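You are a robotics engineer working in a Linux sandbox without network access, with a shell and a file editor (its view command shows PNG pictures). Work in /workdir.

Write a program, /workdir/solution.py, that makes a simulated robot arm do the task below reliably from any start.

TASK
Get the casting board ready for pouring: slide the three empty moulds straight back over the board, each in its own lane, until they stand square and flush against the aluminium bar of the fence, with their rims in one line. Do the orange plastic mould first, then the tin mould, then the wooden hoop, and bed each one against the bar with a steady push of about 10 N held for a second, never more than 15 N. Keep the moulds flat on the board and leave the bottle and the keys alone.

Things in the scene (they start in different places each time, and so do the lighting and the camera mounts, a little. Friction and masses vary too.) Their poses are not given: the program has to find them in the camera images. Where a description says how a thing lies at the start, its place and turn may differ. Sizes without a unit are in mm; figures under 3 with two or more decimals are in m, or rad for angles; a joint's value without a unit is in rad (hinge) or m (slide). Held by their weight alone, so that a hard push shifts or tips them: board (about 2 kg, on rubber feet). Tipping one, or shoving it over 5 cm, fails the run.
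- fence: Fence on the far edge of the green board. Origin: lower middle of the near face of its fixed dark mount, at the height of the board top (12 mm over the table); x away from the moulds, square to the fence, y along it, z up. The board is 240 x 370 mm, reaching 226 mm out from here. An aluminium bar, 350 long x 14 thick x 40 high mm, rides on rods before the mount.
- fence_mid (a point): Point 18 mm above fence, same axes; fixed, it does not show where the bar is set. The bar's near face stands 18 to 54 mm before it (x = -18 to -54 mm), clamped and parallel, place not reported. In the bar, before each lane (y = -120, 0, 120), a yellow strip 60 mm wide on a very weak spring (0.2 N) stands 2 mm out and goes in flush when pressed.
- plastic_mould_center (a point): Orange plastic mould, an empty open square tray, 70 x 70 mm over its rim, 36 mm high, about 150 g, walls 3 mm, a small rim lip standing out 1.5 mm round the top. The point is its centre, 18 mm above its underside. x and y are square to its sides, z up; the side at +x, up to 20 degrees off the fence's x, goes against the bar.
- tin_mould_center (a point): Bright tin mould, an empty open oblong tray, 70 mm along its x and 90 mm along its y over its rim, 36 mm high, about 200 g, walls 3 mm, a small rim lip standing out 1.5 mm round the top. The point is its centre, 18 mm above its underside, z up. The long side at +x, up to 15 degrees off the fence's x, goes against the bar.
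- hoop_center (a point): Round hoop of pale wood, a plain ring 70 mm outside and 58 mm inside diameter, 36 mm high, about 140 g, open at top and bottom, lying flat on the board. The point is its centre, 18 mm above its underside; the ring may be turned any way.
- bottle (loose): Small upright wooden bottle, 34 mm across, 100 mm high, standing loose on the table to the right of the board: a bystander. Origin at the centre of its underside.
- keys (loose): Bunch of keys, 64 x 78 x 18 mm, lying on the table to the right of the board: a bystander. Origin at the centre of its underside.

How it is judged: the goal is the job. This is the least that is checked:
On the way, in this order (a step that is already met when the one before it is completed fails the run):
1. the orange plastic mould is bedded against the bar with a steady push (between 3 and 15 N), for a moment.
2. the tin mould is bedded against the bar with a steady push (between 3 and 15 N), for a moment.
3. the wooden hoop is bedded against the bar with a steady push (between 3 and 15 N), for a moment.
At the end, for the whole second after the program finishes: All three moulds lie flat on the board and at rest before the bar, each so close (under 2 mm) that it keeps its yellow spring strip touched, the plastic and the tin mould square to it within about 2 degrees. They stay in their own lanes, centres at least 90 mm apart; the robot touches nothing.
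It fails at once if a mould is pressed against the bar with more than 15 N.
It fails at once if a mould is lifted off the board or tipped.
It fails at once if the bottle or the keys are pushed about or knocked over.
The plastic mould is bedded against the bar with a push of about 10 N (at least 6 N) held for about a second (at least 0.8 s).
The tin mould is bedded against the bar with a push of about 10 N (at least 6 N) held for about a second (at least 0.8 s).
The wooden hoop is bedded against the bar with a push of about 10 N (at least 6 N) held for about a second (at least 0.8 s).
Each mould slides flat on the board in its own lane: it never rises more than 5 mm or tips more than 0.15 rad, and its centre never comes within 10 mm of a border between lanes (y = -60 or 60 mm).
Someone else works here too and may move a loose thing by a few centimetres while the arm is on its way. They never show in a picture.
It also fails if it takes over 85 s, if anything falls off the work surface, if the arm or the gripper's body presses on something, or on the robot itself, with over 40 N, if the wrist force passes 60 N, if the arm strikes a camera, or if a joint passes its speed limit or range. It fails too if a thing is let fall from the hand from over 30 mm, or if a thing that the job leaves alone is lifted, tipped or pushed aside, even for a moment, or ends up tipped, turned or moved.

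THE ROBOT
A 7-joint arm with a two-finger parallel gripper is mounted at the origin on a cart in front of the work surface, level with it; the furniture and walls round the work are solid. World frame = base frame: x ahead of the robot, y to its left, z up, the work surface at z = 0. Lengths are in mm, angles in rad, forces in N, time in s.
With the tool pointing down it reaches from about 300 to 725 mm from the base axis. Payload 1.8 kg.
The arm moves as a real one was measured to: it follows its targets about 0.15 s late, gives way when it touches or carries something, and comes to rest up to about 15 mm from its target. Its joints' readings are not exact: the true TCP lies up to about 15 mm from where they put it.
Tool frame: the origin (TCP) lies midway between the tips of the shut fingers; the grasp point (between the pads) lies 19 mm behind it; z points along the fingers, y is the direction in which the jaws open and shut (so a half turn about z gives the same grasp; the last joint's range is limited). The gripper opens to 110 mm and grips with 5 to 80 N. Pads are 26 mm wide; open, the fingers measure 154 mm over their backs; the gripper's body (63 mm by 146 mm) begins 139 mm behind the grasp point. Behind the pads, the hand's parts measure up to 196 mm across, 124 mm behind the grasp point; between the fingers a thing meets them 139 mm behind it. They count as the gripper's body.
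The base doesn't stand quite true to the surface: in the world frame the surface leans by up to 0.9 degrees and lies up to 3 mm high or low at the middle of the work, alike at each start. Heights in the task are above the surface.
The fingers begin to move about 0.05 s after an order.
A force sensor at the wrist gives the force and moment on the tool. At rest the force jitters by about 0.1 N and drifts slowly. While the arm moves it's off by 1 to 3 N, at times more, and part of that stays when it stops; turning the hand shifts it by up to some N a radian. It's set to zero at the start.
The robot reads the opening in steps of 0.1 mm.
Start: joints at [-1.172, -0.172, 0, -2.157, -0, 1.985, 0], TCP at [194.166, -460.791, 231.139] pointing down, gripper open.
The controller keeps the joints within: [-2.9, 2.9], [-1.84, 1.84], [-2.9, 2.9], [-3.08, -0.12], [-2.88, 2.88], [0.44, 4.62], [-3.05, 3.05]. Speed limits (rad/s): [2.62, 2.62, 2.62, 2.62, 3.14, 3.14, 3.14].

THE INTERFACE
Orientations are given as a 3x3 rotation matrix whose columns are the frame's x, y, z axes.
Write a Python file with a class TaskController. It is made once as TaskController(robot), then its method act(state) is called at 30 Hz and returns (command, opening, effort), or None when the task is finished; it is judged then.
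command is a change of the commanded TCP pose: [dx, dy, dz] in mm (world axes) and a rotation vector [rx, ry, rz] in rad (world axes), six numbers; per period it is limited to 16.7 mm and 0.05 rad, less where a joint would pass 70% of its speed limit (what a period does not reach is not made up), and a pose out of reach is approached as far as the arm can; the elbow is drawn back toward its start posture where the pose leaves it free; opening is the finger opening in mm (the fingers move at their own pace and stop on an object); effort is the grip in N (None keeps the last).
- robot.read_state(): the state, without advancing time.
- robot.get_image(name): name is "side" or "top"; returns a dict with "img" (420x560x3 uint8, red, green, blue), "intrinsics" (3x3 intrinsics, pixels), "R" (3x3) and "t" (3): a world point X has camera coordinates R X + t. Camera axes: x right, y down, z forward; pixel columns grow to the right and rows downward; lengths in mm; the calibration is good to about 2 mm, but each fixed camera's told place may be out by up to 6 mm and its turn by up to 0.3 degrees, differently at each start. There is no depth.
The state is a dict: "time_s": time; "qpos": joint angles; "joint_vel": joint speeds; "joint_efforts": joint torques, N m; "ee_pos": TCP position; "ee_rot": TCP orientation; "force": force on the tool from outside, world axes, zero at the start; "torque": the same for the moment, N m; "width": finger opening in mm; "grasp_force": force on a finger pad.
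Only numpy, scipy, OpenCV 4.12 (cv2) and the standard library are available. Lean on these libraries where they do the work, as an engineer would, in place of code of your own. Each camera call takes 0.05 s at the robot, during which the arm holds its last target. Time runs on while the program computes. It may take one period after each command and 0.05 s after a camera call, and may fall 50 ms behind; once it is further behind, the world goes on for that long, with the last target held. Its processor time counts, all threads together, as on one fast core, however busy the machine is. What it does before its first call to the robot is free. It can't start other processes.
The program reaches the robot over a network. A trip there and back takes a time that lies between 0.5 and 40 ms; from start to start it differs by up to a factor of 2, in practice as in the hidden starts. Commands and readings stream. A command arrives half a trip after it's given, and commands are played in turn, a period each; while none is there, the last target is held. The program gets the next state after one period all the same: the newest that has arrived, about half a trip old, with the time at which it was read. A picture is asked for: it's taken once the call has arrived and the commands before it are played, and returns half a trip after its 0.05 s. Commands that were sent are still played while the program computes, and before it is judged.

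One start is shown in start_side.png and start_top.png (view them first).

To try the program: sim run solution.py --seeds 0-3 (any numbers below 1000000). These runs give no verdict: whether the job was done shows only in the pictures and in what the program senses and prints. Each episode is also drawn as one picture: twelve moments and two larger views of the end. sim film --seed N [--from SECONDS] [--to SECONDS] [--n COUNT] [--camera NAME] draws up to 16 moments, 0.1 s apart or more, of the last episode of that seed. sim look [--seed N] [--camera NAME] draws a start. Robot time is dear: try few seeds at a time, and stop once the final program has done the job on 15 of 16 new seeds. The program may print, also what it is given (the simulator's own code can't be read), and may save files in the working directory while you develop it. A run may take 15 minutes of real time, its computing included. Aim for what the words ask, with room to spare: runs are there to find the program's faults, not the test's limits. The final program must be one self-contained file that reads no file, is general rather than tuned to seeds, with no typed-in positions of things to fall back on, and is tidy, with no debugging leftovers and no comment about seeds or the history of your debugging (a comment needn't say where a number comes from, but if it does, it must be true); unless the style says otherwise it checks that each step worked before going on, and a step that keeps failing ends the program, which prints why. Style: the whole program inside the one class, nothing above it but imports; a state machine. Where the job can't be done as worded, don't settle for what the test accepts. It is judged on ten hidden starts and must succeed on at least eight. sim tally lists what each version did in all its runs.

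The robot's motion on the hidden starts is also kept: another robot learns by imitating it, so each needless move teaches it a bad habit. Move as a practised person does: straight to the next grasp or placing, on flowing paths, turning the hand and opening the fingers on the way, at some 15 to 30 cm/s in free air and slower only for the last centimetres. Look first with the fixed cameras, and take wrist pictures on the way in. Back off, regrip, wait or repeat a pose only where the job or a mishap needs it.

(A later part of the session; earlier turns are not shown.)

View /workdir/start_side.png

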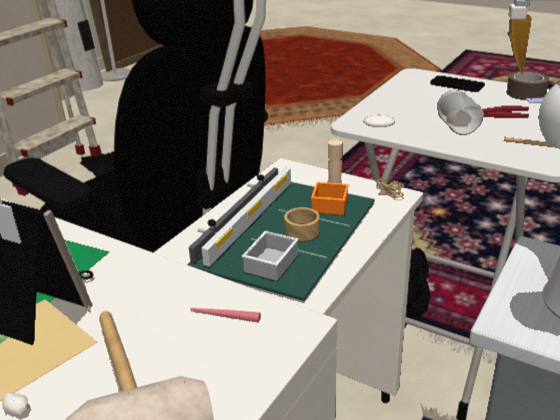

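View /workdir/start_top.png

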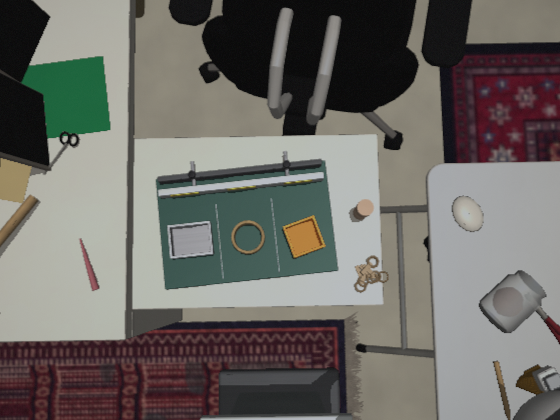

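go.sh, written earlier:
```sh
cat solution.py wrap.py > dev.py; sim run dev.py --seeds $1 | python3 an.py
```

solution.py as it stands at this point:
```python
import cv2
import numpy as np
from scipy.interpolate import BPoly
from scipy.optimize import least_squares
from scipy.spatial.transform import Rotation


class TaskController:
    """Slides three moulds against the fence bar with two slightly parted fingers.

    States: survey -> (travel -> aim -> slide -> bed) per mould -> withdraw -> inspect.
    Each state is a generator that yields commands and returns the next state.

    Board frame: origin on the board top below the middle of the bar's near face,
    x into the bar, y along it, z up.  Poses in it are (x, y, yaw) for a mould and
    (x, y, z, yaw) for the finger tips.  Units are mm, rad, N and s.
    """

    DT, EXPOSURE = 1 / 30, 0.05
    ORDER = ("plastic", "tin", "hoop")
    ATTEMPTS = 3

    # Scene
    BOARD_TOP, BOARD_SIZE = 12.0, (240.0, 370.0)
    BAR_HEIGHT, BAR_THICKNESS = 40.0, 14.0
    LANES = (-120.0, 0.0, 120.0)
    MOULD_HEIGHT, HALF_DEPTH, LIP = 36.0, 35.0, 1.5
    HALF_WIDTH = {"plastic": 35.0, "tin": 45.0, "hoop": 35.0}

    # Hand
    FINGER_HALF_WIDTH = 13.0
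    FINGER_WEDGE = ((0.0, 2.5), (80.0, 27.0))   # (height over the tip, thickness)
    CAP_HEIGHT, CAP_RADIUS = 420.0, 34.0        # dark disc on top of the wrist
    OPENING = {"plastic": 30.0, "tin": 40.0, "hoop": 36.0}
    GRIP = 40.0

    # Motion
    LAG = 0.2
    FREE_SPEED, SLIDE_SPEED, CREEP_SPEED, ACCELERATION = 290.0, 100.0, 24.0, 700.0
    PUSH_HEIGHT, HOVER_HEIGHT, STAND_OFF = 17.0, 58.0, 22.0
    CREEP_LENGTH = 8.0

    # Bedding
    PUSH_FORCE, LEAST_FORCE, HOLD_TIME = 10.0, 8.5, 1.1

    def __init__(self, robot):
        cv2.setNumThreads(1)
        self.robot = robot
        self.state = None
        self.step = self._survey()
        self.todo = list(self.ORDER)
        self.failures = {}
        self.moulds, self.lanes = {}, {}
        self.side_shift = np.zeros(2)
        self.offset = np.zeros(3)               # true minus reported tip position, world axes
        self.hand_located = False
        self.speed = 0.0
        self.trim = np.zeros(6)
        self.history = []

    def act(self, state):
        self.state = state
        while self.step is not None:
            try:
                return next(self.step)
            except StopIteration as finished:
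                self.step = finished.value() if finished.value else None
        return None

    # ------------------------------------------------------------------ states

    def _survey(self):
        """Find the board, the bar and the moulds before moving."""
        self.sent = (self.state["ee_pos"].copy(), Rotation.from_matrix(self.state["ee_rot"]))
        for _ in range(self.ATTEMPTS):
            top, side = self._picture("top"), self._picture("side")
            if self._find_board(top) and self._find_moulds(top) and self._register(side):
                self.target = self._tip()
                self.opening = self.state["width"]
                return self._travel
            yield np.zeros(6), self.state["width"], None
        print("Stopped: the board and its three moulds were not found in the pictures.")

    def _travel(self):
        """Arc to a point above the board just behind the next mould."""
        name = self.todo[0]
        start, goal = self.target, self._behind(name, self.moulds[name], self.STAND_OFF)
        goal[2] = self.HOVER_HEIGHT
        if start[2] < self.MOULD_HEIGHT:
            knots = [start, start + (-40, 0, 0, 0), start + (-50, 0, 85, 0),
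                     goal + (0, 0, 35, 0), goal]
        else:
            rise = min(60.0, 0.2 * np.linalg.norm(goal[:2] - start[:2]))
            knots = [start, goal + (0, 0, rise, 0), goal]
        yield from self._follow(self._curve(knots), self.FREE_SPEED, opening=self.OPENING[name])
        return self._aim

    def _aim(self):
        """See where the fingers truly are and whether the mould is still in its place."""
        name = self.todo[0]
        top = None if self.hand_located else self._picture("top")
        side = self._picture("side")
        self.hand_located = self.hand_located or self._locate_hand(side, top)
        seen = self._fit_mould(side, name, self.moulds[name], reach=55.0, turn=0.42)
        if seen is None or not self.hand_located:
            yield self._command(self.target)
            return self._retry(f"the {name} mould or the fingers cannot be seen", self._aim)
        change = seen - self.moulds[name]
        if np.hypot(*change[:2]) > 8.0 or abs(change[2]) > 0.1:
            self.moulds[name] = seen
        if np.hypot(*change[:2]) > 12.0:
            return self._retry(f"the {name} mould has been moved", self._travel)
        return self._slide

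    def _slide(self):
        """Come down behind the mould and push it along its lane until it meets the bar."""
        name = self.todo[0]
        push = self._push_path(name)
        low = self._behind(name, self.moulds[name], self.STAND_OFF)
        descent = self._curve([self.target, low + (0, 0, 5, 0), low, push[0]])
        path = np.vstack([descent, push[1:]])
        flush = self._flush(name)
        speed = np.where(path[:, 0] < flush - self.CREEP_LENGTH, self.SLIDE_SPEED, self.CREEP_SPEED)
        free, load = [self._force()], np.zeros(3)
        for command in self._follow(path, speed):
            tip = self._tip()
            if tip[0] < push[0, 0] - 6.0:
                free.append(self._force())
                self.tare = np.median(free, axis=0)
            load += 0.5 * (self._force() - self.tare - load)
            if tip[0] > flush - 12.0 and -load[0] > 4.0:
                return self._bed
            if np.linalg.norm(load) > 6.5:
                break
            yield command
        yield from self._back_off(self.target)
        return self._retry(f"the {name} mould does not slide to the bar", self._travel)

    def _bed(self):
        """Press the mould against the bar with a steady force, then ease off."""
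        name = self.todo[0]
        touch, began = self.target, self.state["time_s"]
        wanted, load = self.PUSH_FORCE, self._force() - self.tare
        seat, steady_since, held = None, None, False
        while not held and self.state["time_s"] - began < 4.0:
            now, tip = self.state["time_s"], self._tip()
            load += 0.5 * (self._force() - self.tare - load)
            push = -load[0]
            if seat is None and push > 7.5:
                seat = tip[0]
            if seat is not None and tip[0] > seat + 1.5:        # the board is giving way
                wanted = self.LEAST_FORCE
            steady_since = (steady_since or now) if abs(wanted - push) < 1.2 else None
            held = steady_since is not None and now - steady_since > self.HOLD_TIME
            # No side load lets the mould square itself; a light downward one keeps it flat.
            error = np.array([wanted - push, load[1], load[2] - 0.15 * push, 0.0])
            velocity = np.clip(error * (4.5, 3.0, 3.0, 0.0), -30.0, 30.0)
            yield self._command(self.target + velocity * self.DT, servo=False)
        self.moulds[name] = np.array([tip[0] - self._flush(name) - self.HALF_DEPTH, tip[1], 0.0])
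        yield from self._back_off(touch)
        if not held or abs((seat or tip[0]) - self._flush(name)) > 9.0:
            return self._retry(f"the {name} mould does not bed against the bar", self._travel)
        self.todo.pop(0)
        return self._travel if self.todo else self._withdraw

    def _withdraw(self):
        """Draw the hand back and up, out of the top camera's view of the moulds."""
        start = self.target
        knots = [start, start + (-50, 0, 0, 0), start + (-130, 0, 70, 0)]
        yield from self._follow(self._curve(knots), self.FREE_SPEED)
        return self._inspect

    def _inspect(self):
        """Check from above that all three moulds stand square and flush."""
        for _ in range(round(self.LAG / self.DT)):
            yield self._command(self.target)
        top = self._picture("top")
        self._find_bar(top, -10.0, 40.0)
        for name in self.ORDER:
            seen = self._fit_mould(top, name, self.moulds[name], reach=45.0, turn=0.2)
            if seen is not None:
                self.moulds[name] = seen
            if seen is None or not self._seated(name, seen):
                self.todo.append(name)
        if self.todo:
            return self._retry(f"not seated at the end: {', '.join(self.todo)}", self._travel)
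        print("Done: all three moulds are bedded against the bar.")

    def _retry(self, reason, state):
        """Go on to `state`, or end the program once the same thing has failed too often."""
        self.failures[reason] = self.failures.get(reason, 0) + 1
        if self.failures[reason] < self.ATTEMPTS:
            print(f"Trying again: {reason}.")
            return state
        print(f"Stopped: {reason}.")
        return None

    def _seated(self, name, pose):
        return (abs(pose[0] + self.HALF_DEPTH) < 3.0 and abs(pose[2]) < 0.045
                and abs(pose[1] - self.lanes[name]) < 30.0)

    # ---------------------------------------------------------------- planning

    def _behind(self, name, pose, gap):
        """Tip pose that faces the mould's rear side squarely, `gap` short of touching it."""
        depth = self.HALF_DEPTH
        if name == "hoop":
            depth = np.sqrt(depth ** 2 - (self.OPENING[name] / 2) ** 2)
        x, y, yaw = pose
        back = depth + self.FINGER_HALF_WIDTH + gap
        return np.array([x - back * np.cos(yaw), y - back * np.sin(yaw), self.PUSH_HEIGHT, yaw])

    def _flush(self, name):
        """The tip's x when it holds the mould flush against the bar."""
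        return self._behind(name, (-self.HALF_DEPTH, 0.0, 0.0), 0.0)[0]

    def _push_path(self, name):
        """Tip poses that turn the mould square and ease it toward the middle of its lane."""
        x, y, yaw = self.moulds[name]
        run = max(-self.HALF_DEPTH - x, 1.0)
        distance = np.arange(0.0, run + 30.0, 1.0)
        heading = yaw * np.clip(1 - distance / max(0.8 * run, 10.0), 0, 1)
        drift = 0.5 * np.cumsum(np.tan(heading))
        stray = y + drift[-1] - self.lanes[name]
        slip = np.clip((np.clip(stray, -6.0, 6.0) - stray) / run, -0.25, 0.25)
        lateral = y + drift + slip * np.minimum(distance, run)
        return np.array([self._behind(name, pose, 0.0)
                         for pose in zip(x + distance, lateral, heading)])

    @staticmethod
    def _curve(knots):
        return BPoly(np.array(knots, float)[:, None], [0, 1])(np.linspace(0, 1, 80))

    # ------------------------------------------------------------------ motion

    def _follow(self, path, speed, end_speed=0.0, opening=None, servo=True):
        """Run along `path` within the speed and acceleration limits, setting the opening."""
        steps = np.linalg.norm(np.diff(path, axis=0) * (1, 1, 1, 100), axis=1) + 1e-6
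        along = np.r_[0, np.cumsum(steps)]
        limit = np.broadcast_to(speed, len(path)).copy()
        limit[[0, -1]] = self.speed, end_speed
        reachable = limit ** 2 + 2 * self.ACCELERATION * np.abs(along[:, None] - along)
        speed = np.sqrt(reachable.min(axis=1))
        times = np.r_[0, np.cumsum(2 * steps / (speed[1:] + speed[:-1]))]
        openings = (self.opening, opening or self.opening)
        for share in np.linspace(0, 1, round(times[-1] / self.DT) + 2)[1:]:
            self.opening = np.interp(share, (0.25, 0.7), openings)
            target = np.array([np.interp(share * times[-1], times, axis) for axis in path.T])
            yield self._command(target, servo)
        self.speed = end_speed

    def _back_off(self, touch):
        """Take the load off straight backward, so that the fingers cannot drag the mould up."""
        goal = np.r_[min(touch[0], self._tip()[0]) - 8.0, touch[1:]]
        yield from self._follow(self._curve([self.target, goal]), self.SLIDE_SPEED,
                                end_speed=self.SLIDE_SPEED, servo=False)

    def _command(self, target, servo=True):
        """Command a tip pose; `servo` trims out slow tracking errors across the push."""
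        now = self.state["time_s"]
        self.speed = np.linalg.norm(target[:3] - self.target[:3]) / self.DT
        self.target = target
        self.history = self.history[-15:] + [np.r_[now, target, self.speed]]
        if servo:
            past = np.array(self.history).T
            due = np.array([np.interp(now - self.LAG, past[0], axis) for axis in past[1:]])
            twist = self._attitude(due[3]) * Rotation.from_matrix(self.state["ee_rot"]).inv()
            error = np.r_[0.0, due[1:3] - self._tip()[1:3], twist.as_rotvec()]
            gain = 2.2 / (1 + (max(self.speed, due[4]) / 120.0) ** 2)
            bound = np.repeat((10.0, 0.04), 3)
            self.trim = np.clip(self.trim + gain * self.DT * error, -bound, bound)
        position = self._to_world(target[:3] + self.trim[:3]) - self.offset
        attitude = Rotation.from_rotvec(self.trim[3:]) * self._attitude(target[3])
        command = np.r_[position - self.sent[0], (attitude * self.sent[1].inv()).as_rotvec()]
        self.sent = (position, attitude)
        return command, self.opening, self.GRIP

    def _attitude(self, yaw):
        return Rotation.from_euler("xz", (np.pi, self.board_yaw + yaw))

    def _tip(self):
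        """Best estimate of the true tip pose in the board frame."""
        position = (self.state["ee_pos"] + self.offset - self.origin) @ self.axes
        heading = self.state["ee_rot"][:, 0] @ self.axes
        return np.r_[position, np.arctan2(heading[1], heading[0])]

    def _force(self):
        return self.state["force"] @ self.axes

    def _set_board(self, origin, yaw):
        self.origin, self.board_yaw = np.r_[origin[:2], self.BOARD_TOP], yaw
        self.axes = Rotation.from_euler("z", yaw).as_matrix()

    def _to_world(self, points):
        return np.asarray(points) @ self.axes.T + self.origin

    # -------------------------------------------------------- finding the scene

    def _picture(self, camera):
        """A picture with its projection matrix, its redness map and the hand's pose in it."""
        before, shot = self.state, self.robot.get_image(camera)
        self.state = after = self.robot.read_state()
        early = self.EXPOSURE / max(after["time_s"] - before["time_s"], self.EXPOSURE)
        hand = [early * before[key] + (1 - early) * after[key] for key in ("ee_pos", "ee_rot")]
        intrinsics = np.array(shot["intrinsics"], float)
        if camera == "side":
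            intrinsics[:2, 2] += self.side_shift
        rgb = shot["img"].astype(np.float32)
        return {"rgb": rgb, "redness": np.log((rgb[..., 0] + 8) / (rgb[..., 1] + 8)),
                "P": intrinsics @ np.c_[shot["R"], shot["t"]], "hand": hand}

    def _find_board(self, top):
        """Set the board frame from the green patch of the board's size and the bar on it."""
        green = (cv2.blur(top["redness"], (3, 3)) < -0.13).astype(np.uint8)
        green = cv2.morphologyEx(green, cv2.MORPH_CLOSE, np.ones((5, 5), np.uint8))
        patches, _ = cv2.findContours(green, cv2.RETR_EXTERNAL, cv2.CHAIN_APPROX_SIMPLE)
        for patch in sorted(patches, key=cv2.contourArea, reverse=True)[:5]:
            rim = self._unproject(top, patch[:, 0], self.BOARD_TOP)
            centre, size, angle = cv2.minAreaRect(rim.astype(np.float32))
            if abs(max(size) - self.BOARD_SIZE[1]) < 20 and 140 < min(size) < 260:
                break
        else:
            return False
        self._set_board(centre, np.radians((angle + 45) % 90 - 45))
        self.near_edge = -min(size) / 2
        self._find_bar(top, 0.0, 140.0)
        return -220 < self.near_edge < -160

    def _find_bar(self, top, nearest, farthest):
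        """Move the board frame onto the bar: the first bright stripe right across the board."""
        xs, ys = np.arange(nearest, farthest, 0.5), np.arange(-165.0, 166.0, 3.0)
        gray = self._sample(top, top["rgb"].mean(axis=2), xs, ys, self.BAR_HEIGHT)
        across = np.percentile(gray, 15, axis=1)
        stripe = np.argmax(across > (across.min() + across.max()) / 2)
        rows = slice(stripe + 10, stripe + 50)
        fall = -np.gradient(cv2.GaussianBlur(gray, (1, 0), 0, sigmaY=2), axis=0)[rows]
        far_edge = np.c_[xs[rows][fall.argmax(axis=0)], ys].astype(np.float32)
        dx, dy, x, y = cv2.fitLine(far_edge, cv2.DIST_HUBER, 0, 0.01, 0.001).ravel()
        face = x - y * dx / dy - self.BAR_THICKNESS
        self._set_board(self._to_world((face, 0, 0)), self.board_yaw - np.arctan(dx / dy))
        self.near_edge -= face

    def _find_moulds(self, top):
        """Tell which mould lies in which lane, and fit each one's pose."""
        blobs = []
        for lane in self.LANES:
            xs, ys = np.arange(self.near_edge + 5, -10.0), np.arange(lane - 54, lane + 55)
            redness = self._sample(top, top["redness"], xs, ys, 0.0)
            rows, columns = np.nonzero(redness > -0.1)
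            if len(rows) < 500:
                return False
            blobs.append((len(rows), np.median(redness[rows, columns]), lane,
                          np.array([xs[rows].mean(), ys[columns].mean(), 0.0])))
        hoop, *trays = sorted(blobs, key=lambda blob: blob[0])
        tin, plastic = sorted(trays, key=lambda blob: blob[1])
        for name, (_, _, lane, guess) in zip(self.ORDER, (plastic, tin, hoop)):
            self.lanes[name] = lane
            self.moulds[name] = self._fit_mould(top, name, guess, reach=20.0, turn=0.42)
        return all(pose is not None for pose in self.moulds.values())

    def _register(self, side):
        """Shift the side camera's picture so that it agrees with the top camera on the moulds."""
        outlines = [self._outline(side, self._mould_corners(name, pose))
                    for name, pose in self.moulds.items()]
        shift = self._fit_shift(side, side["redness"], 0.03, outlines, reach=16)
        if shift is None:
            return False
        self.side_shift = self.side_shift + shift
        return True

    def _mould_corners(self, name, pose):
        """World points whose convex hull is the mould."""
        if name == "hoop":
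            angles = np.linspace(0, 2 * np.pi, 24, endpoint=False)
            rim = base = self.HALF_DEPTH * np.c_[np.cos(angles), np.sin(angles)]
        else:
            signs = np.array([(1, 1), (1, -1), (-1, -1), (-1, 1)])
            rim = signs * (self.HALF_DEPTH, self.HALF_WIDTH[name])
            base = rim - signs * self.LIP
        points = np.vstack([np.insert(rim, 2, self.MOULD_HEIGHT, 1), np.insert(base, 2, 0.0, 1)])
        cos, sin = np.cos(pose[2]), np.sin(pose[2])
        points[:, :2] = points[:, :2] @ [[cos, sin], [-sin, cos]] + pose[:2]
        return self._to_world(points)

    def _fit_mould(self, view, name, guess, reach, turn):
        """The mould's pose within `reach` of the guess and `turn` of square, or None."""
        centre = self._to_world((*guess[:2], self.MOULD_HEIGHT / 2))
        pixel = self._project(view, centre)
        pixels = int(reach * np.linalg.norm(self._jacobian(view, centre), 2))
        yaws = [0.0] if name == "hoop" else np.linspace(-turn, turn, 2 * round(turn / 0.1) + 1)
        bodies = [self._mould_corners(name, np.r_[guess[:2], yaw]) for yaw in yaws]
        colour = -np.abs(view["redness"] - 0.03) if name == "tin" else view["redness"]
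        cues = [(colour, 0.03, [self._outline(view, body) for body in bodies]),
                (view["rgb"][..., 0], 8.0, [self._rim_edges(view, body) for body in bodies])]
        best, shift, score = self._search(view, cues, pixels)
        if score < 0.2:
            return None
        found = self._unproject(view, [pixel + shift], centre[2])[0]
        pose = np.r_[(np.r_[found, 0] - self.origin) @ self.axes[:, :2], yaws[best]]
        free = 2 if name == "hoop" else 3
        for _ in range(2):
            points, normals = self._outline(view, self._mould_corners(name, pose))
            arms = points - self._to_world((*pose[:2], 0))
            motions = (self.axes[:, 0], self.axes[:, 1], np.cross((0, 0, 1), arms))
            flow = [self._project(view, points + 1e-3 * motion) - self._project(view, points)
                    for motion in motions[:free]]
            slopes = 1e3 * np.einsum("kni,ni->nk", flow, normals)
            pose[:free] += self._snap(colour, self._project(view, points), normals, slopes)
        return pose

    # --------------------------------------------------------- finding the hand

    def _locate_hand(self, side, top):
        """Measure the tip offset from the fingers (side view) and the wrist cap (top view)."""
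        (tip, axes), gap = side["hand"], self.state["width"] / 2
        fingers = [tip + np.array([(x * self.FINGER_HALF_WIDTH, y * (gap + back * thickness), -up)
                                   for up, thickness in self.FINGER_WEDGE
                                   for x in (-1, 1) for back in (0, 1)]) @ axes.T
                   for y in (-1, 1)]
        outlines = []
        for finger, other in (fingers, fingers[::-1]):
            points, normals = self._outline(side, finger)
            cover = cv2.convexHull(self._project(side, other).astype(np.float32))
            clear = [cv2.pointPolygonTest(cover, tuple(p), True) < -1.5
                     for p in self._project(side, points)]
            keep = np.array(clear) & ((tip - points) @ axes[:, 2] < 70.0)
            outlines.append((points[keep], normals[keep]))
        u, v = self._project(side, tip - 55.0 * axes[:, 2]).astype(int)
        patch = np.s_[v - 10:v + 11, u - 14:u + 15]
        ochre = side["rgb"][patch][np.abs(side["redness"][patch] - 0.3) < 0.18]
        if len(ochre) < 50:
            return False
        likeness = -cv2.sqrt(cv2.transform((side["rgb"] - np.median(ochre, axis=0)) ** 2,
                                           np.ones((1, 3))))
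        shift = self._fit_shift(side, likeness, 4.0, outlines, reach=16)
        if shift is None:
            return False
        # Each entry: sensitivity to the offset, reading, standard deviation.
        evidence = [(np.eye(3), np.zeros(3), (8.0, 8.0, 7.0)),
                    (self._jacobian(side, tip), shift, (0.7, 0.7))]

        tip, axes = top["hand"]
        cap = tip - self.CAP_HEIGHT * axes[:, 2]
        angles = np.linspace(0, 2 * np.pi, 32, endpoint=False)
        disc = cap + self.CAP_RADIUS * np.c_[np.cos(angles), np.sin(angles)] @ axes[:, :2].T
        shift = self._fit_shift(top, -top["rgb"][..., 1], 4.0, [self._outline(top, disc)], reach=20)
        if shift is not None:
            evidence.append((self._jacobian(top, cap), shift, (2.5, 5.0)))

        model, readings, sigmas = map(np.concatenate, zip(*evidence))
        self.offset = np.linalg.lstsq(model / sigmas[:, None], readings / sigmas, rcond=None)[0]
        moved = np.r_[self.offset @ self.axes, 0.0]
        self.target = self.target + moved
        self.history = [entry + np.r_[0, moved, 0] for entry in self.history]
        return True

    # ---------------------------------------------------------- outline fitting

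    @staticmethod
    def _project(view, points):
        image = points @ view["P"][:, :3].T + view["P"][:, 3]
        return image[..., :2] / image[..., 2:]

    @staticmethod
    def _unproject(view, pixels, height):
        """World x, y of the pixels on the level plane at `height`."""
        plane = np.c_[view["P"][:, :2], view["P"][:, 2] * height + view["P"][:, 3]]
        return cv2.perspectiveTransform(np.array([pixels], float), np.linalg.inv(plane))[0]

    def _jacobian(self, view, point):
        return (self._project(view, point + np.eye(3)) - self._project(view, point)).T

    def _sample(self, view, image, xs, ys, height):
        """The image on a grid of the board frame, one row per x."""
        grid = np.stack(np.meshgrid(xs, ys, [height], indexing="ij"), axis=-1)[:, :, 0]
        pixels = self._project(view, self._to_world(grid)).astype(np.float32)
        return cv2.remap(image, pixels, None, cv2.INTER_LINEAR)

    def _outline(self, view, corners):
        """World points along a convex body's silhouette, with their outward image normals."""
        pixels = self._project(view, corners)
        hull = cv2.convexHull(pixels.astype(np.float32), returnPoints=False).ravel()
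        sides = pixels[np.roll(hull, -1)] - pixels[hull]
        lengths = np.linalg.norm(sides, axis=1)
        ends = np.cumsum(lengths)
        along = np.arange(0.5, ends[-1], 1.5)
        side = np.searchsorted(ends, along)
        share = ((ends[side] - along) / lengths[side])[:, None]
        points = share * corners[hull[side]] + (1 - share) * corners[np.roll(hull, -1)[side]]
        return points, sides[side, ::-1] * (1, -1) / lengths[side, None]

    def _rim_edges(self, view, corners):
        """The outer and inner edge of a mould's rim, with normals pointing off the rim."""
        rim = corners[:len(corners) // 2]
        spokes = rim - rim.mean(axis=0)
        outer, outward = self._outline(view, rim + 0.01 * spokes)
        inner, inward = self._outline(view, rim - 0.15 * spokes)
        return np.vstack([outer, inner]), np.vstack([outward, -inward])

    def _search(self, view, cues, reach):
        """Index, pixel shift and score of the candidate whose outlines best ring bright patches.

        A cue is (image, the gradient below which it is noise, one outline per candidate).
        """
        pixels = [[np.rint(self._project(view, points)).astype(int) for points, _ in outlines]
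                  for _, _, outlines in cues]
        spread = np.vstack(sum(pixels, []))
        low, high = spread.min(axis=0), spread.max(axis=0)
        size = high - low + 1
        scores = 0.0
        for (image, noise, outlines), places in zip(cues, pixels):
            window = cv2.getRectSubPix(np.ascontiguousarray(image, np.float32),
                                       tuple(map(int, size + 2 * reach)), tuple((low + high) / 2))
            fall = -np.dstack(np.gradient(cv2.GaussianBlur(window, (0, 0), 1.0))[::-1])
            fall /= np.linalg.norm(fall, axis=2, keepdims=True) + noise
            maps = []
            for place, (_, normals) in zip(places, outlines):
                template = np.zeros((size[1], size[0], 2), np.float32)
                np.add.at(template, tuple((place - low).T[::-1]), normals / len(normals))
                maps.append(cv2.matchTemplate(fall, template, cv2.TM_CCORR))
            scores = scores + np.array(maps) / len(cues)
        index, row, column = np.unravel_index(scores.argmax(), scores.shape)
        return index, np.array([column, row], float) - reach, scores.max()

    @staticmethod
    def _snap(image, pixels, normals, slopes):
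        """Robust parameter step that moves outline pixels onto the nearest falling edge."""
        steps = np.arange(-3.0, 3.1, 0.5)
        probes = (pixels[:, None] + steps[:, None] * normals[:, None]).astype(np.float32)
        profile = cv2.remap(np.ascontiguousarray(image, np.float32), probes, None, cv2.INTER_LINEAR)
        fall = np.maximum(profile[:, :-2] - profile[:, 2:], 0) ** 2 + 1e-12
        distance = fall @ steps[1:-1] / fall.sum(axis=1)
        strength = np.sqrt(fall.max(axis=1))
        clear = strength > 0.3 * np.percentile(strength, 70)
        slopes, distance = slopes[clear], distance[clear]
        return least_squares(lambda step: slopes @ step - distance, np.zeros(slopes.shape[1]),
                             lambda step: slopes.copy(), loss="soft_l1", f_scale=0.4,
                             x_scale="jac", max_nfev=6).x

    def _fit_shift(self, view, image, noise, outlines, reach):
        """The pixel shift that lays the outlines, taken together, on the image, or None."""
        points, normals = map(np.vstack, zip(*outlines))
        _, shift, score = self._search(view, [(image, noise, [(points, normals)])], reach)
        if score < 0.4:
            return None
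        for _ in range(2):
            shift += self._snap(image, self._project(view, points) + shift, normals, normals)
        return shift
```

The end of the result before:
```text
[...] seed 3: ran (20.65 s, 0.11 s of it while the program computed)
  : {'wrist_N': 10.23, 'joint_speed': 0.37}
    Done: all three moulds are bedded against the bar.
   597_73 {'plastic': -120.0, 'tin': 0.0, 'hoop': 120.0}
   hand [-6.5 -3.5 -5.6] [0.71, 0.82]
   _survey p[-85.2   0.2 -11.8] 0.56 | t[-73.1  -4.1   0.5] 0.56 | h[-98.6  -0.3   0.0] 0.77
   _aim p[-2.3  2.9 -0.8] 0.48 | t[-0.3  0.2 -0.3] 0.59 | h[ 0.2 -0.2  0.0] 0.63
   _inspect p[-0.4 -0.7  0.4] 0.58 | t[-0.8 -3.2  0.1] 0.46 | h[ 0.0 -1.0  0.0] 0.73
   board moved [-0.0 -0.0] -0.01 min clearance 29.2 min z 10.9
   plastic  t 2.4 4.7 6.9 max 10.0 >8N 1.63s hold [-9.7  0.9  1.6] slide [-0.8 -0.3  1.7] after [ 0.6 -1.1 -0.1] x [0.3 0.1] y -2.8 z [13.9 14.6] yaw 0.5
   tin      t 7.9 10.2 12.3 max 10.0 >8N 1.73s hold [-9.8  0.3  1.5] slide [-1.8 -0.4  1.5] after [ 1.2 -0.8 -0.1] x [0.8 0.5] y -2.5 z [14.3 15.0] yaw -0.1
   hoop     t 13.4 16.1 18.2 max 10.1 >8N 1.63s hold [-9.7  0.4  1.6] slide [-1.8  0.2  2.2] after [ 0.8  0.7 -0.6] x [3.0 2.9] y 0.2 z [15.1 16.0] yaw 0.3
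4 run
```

```bash
cd /workdir; python3 - <<'E'
import pickle,numpy as np,cv2
d=pickle.load(open('logs/671_43.pkl','rb'));L=d['log']
t=np.array([e['t'] for e in L]);X=np.array([e['tip'] for e in L]);F=np.array([e['f']-e['b'] for e in L]);E=np.array([e['ee'] for e in L])
v=np.r_[0,np.linalg.norm(np.diff(E,axis=0),axis=1)/np.maximum(np.diff(t),.02)]
I=np.full((1000,1600,3),255,np.uint8)
def pl(y,lo,hi,r,c,name,k=0):
    cv2.polylines(I,[np.c_[t*68+20,r*250+240-(np.clip(y,lo,hi)-lo)/(hi-lo)*230].astype(np.int32)],False,c,1,cv2.LINE_AA);cv2.putText(I,f'{name} {lo}..{hi}',(1350,r*250+20+k*20),0,.6,c,1);cv2.line(I,(0,r*250+240),(1600,r*250+240),(180,)*3)
pl(v,0,350,0,(0,0,0),'speed');pl(X[:,0],-260,-60,1,(0,0,255),'x');pl(X[:,2],0,100,1,(255,0,0),'z',1);pl(X[:,1],-150,150,2,(0,128,0),'y');pl(X[:,3]*57.3,-20,20,2,(0,0,0),'yaw',1)
pl(-F[:,0],-3,12,3,(0,0,255),'fx');pl(F[:,2],-3,12,3,(255,0,0),'fz',1)
cv2.imwrite('z.png',I)
E
ls -t pics | head -4
```

View /workdir/z.png

```text
film_20_3.png
film_20_2.png
film_20_1.png
film_20_0.png
```

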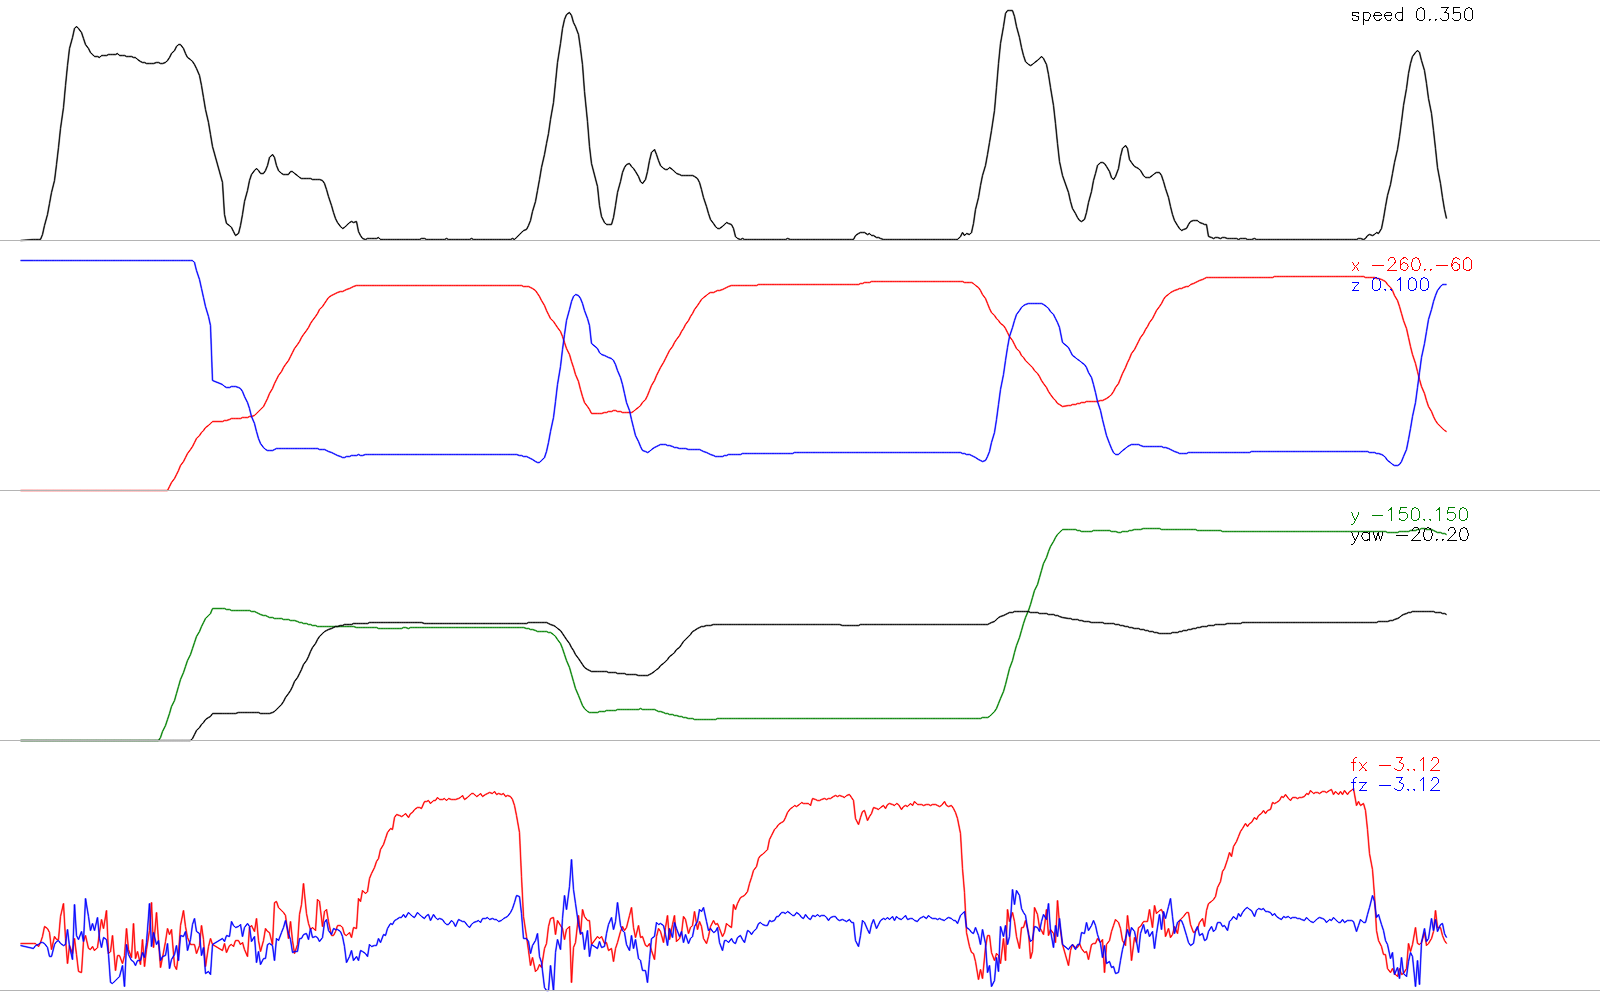

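```bash
cd /workdir; cat > ed.py <<'E'
s=open('solution.py').read()
def rep(a,b):
    global s
    assert s.count(a)==1,a
    s=s.replace(a,b)
rep('290.0, 100.0','260.0, 100.0')
rep('17.0, 58.0','19.0, 58.0')
rep('10.0, 8.5, 1.1','10.0, 8.5, 1.0')
rep('''        yield from self._follow(self._curve(knots), self.FREE_SPEED, opening=self.OPENING[name])
''','''        end_speed = self.SLIDE_SPEED if self.hand_located else 0.0
        yield from self._follow(self._curve(knots), self.FREE_SPEED, end_speed, self.OPENING[name])
''')
rep('''            if seat is None and push > 7.5:
                seat = tip[0]
            if seat is not None and tip[0] > seat + 1.5:        # the board is giving way
                wanted = self.LEAST_FORCE
            steady_since = (steady_since or now) if abs(wanted - push) < 1.2 else None
''','''            if seat is None or push < 6.0:
                seat = tip[0]
            if tip[0] > seat + 1.5:                             # the board is giving way
                wanted = self.LEAST_FORCE
            if tip[0] > self._flush(name) + 15.0:
                break
            steady = wanted - 1.2 < push < self.PUSH_FORCE + 1.5
            steady_since = (steady_since or now) if steady else None
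''')
rep('abs((seat or tip[0]) - self','abs(seat - self')
open('solution.py','w').write(s)
E
python3 ed.py; bash go.sh 4-11
```

View /workdir/pics/film_20_2.png

```text
seed 4: ran (21.52 s, 0.11 s of it while the program computed)
  : {'wrist_N': 10.51, 'joint_speed': 0.34}
    Done: all three moulds are bedded against the bar.
   671_63 {'plastic': 120.0, 'tin': -120.0, 'hoop': 0.0}
   hand [-11.2   0.8  -6.6] [0.58, 0.86]
   _survey p[-65.8  -2.0 -11.2] 0.68 | t[-72.8   2.7  -0.6] 0.61 | h[-54.9  -0.0   0.0] 0.81
   _aim p[ 0.1 -0.8 -0.1] 0.54 | t[-0.6  2.3  0.4] 0.41 | h[-0.4  0.8  0.0] 0.68
   _inspect p[-0.4 -2.6  0.1] 0.58 | t[0.3 1.5 0.1] 0.43 | h[-0.0  3.2  0.0] 0.76
   board moved [ 0.1 -0.0] 0.01 min clearance 27.7 min z 11.0
   plastic  t 3.5 5.8 7.9 max 10.1 >8N 1.57s hold [-9.6 -0.1  1.8] slide [-0.3  0.4  0.7] after [-0.5  0.9  0.1] x [1.8 1.6] y -5.0 z [17.7 18.5] yaw 0.1
   tin      t 9.2 11.4 13.6 max 10.1 >8N 1.63s hold [-9.8 -0.3  1.6] slide [-1.2  0.3 -0.2] after [ 0.4 -0.0 -0.8] x [3.3 3.1] y 2.3 z [17.6 18.5] yaw -0.2
   hoop     t 14.5 16.7 19.0 max 10.1 >8N 1.77s hold [-9.7  0.2  1.6] slide [-1.6 -0.3  2.3] after [ 0.5 -0.2 -0.1] x [3.7 3.6] y 0.6 z [18.6 19.8] yaw 0.1
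seed 5: ran (21.05 s, 0.11 s of it while the program computed)
  : {'wrist_N': 10.35, 'joint_speed': 0.39}
    Done: all three moulds are bedded against the bar.
   573_84 {'plastic': 0.0, 'tin': 120.0, 'hoop': -120.0}
   hand [-8.0  0.2 -8.0] [0.56, 0.8]
   _survey p[-68.7   4.5 -15.6] 0.59 | t[-69.2  -1.3  -6.7] 0.57 | h[-53.6   4.4   0.0] 0.78
   _aim p[-1.1 -0.5 -0.1] 0.59 | t[ 0.1 -1.3  0.5] 0.66 | h[-0.6  4.3  0.0] 0.57
   _inspect p[-0.4  6.5  0.2] 0.56 | t[-0.1  1.9  0.2] 0.42 | h[0.8 6.5 0.0] 0.74
   board moved [ 4.3 -0.2] 0.53 min clearance 26.5 min z 13.3
   plastic  t 3.1 5.2 7.3 max 10.1 >8N 1.57s hold [-9.8  0.8  1.6] slide [-0.7  0.1  0.4] after [ 0.8 -1.3 -0.6] x [0.8 0.7] y 2.6 z [16.7 17.5] yaw 0.6
   tin      t 8.3 10.3 12.3 max 10.3 >8N 1.40s hold [-9.6  0.7  1.4] slide [-0.5 -1.1  0.9] after [-0.1  0.1 -0.3] x [0.1 1.5] y -1.8 z [16.8 17.8] yaw 0.3
   hoop     t 13.6 15.7 18.6 max 9.8 >8N 2.03s hold [-8.5 -0.1  1.2] slide [-0.7  0.0  1.1] after [ 0.7  0.5 -0.9] x [4.2 8.7] y 4.3 z [17.4 18.4] yaw -0.1
seed 6: ran (20.42 s, 0.11 s of it while the program computed)
  : {'wrist_N': 10.49, 'joint_speed': 0.33}
    Done: all three moulds are bedded against the bar.
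   633_49 {'plastic': 0.0, 'tin': -120.0, 'hoop': 120.0}
   hand [-6.9 -1.6 -5.4] [0.69, 0.81]
   _survey p[-71.9  -4.5  -6.0] 0.58 | t[-98.2   4.0   8.8] 0.51 | h[-58.5   1.7   0.0] 0.77
   _aim p[ 0.1  0.8 -1.0] 0.71 | t[-2.5  3.0 -0.5] 0.46 | h[ 0.9 -1.2  0.0] 0.78
   _inspect p[-0.7 -3.4  0.4] 0.52 | t[-0.2  6.9  0.2] 0.36 | h[-0.2  2.1  0.0] 0.71
   board moved [ 0.0 -0.0] -0.0 min clearance 25.7 min z 12.1
   plastic  t 3.0 5.1 7.1 max 9.9 >8N 1.53s hold [-9.6  0.5  1.6] slide [-0.8 -0.2  1.1] after [0.6 0.1 0.2] x [-0.1 -0.4] y -5.6 z [16.1 16.8] yaw 0.3
   tin      t 8.1 10.5 12.5 max 10.0 >8N 1.43s hold [-9.6 -0.4  1.6] slide [-0.5  0.6 -0.1] after [ 0.4 -0.5 -0.8] x [-0.4 -0.6] y 6.1 z [16.7 17.4] yaw -0.3
   hoop     t 13.8 15.8 17.9 max 10.1 >8N 1.53s hold [-9.8  0.6  1.5] slide [-1.5 -0.0  1.6] after [ 0.9 -0.3 -0.9] x [1.8 1.8] y 1.7 z [17.8 18.9] yaw 0.3
seed 7: ran (20.27 s, 0.1 s of it while the program computed)
  : {'wrist_N': 10.47, 'joint_speed': 0.33}
    Done: all three moulds are bedded against the bar.
   667_51 {'plastic': -120.0, 'tin': 0.0, 'hoop': 120.0}
   hand [-1.6 -0.5 -7.2] [0.75, 0.82]
   _survey p[-74.4  -1.0  11.5] 0.62 | t[-52.6  -1.2  -5.5] 0.62 | h[-72.2   3.7   0.0] 0.8
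   _aim p[-1.6  3.0  0.5] 0.59 | t[-0.0  0.4 -0.1] 0.62 | h[-0.3 -0.1  0.0] 0.7
   _inspect p[-0.6  0.6  0.2] 0.56 | t[ 0.2  0.3 -0.1] 0.43 | h[-0.0  5.6  0.0] 0.77
   board moved [ 0.0 -0.0] -0.01 min clearance 25.4 min z 11.1
   plastic  t 2.6 5.0 7.1 max 10.0 >8N 1.57s hold [-9.7  0.7  1.7] slide [-0.8  0.3  0.5] after [ 0.8 -0.2 -0.3] x [4.3 4.2] y 1.6 z [16.9 17.5] yaw -0.1
   tin      t 8.0 10.2 12.2 max 10.0 >8N 1.53s hold [-9.6  0.3  1.5] slide [-1.3 -1.0  0.6] after [-0.1 -1.3  0.1] x [4.7 4.5] y -1.6 z [17.3 18.3] yaw 0.2
   hoop     t 13.2 15.5 17.8 max 10.0 >8N 1.70s hold [-9.7  0.1  1.6] slide [-1.9  0.3  3.0] after [0.9 0.5 0.4] x [5.7 5.8] y 3.6 z [18.7 19.8] yaw 0.3
seed 8: ran (20.45 s, 0.17 s of it while the program computed)
  : {'wrist_N': 10.53, 'joint_speed': 0.35}
    Done: all three moulds are bedded against the bar.
   582_81 {'plastic': 0.0, 'tin': -120.0, 'hoop': 120.0}
   hand [-6.5 -1.9 -5.4] [0.7, 0.83]
   _survey p[-75.6  -2.1  -4.0] 0.58 | t[-73.5  -4.0  -5.9] 0.5 | h[-46.1  -1.2   0.0] 0.78
   _aim p[-0.6  1.8  0.5] 0.68 | t[-0.4  3.3 -0.4] 0.36 | h[ 0.9 -2.1  0.0] 0.65
   _inspect p[-0.7 -0.2  0.5] 0.51 | t[-0.3 -3.7 -0.0] 0.36 | h[0.4 0.3 0.0] 0.74
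   board moved [-0.0 -0.0] 0.01 min clearance 26.3 min z 12.6
   plastic  t 2.9 5.3 7.3 max 10.1 >8N 1.57s hold [-9.7  0.8  1.5] slide [-0.4  0.3  0.8] after [ 0.7  1.8 -0.0] x [1.7 1.5] y -2.5 z [16.1 16.8] yaw 0.0
   tin      t 8.3 10.4 12.6 max 10.2 >8N 1.57s hold [-9.8 -0.2  1.6] slide [-1.2 -0.2  1.6] after [ 0.8 -1.3 -0.5] x [1.9 1.7] y -5.4 z [17.7 18.5] yaw -0.0
   hoop     t 13.9 15.9 17.9 max 10.0 >8N 1.50s hold [-9.7  0.7  1.6] slide [-0.9 -0.3  1.3] after [ 1.0 -0.9 -0.3] x [3.6 3.6] y 0.0 z [17.9 18.9] yaw 0.2
seed 9: ran (20.94 s, 0.11 s of it while the program computed)
  : {'wrist_N': 10.32, 'joint_speed': 0.35}
    Done: all three moulds are bedded against the bar.
   654_62 {'plastic': 120.0, 'tin': 0.0, 'hoop': -120.0}
   hand [-0.5  2.4 -5.0] [0.73, 0.81]
   _survey p[-41.3   3.6  14.0] 0.66 | t[-68.9  -1.4 -10.9] 0.62 | h[-69.3   2.4   0.0] 0.79
   _aim p[-0.6 -0.7  1.3] 0.72 | t[ 3.7  0.7 -0.1] 0.61 | h[1.3 3.3 0.0] 0.59
   _inspect p[-1.1  4.2 -0.7] 0.59 | t[ 0.1 -3.5  0.3] 0.41 | h[-0.1  4.7  0.0] 0.77
   board moved [4.4 0.2] -0.74 min clearance 26.9 min z 12.1
   plastic  t 3.4 5.3 7.8 max 9.7 >8N 1.67s hold [-8.2 -0.0  1.3] slide [-0.7  0.3  1.1] after [ 1.2  0.6 -0.3] x [-0.4  5.2] y 4.5 z [17.6 18.4] yaw -1.7
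   tin      t 8.7 10.9 13.1 max 10.0 >8N 1.57s hold [-9.6 -0.1  1.7] slide [-0.9  0.0  0.9] after [ 0.5  1.5 -0.0] x [3.2 3.0] y -3.2 z [17.8 18.6] yaw -0.1
   hoop     t 14.0 16.2 18.4 max 10.1 >8N 1.50s hold [-9.7 -0.3  1.6] slide [-1.1  0.3  1.6] after [ 0.7  0.5 -0.0] x [2.6 3.4] y 2.8 z [17.9 18.8] yaw -0.2
seed 10: ran (21.8 s, 0.12 s of it while the program computed)
  : {'wrist_N': 10.62, 'joint_speed': 0.33}
    Done: all three moulds are bedded against the bar.
   602_48 {'plastic': 0.0, 'tin': -120.0, 'hoop': 120.0}
   hand [-4.7  0.8 -8.2] [0.78, 0.81]
   _survey p[-61.2   3.9  11.8] 0.65 | t[-55.2   2.2  -4.1] 0.61 | h[-57.7  -3.6   0.0] 0.78
   _aim p[-0.1  0.4  0.6] 0.55 | t[-0.9  2.0  1.1] 0.34 | h[ 2.3 -1.7  0.0] 0.35
   _inspect p[0.2 6.1 0.0] 0.61 | t[-0.2  1.6 -0.0] 0.46 | h[ 0.3 -2.7  0.0] 0.72
   board moved [ 5.2 -0.4] 0.11 min clearance 27.6 min z 13.6
   plastic  t 2.9 5.1 7.1 max 10.2 >8N 1.50s hold [-9.7  1.0  1.6] slide [-0.9  0.5  0.4] after [0.4 1.1 0.1] x [3.5 3.3] y 6.3 z [17.1 17.9] yaw 0.2
   tin      t 8.1 10.2 13.1 max 9.7 >8N 2.13s hold [-8.5 -0.1  1.4] slide [-0.1 -0.4 -0.2] after [ 1.0 -1.3 -0.2] x [3.8 7.6] y 0.8 z [18.1 18.9] yaw 0.2
   hoop     t 14.3 16.6 19.3 max 10.0 >8N 2.07s hold [-8.6  0.1  1.4] slide [-0.7 -0.8  1.7] after [ 0.6 -0.6  0.8] x [6.3 9.8] y -4.4 z [18.1 19.1] yaw 0.1
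seed 11: ran (20.68 s, 0.11 s of it while the program computed)
  : {'wrist_N': 10.48, 'joint_speed': 0.35}
    Done: all three moulds are bedded against the bar.
   646_38 {'plastic': -120.0, 'tin': 120.0, 'hoop': 0.0}
   hand [-12.8  -1.8  -7.0] [0.61, 0.83]
   _survey p[-72.0  -2.7 -12.6] 0.75 | t[-92.9   4.3   0.2] 0.71 | h[-60.4   0.9   0.0] 0.81
   _aim p[-2.5  3.8 -1.6] 0.54 | t[ 2.6 -2.3 -0.1] 0.58 | h[-0.4  0.5  0.0] 0.53
   _inspect p[-0.4 -2.8  0.1] 0.66 | t[-0.5  6.2  0.0] 0.49 | h[-0.6  2.8  0.0] 0.79
   board moved [-0.0  0.0] -0.0 min clearance 25.0 min z 10.6
   plastic  t 2.6 5.0 7.0 max 10.1 >8N 1.60s hold [-9.8  0.7  1.6] slide [-0.9 -0.2  0.1] after [-0.6 -0.5 -0.5] x [2.5 2.6] y -5.2 z [16.7 17.3] yaw 0.2
   tin      t 8.4 10.8 12.9 max 10.0 >8N 1.60s hold [-9.7  0.3  1.6] slide [-1.0  0.1  0.9] after [0.1 0.9 0.0] x [2.9 2.7] y 3.7 z [17.1 17.9] yaw 0.0
   hoop     t 13.8 16.0 18.2 max 10.0 >8N 1.60s hold [-9.6 -0.3  1.5] slide [-2.1 -0.1  2.5] after [ 0.8 -0.5 -0.4] x [3.8 3.8] y 0.3 z [19.0 19.8] yaw -0.0
8 run
```

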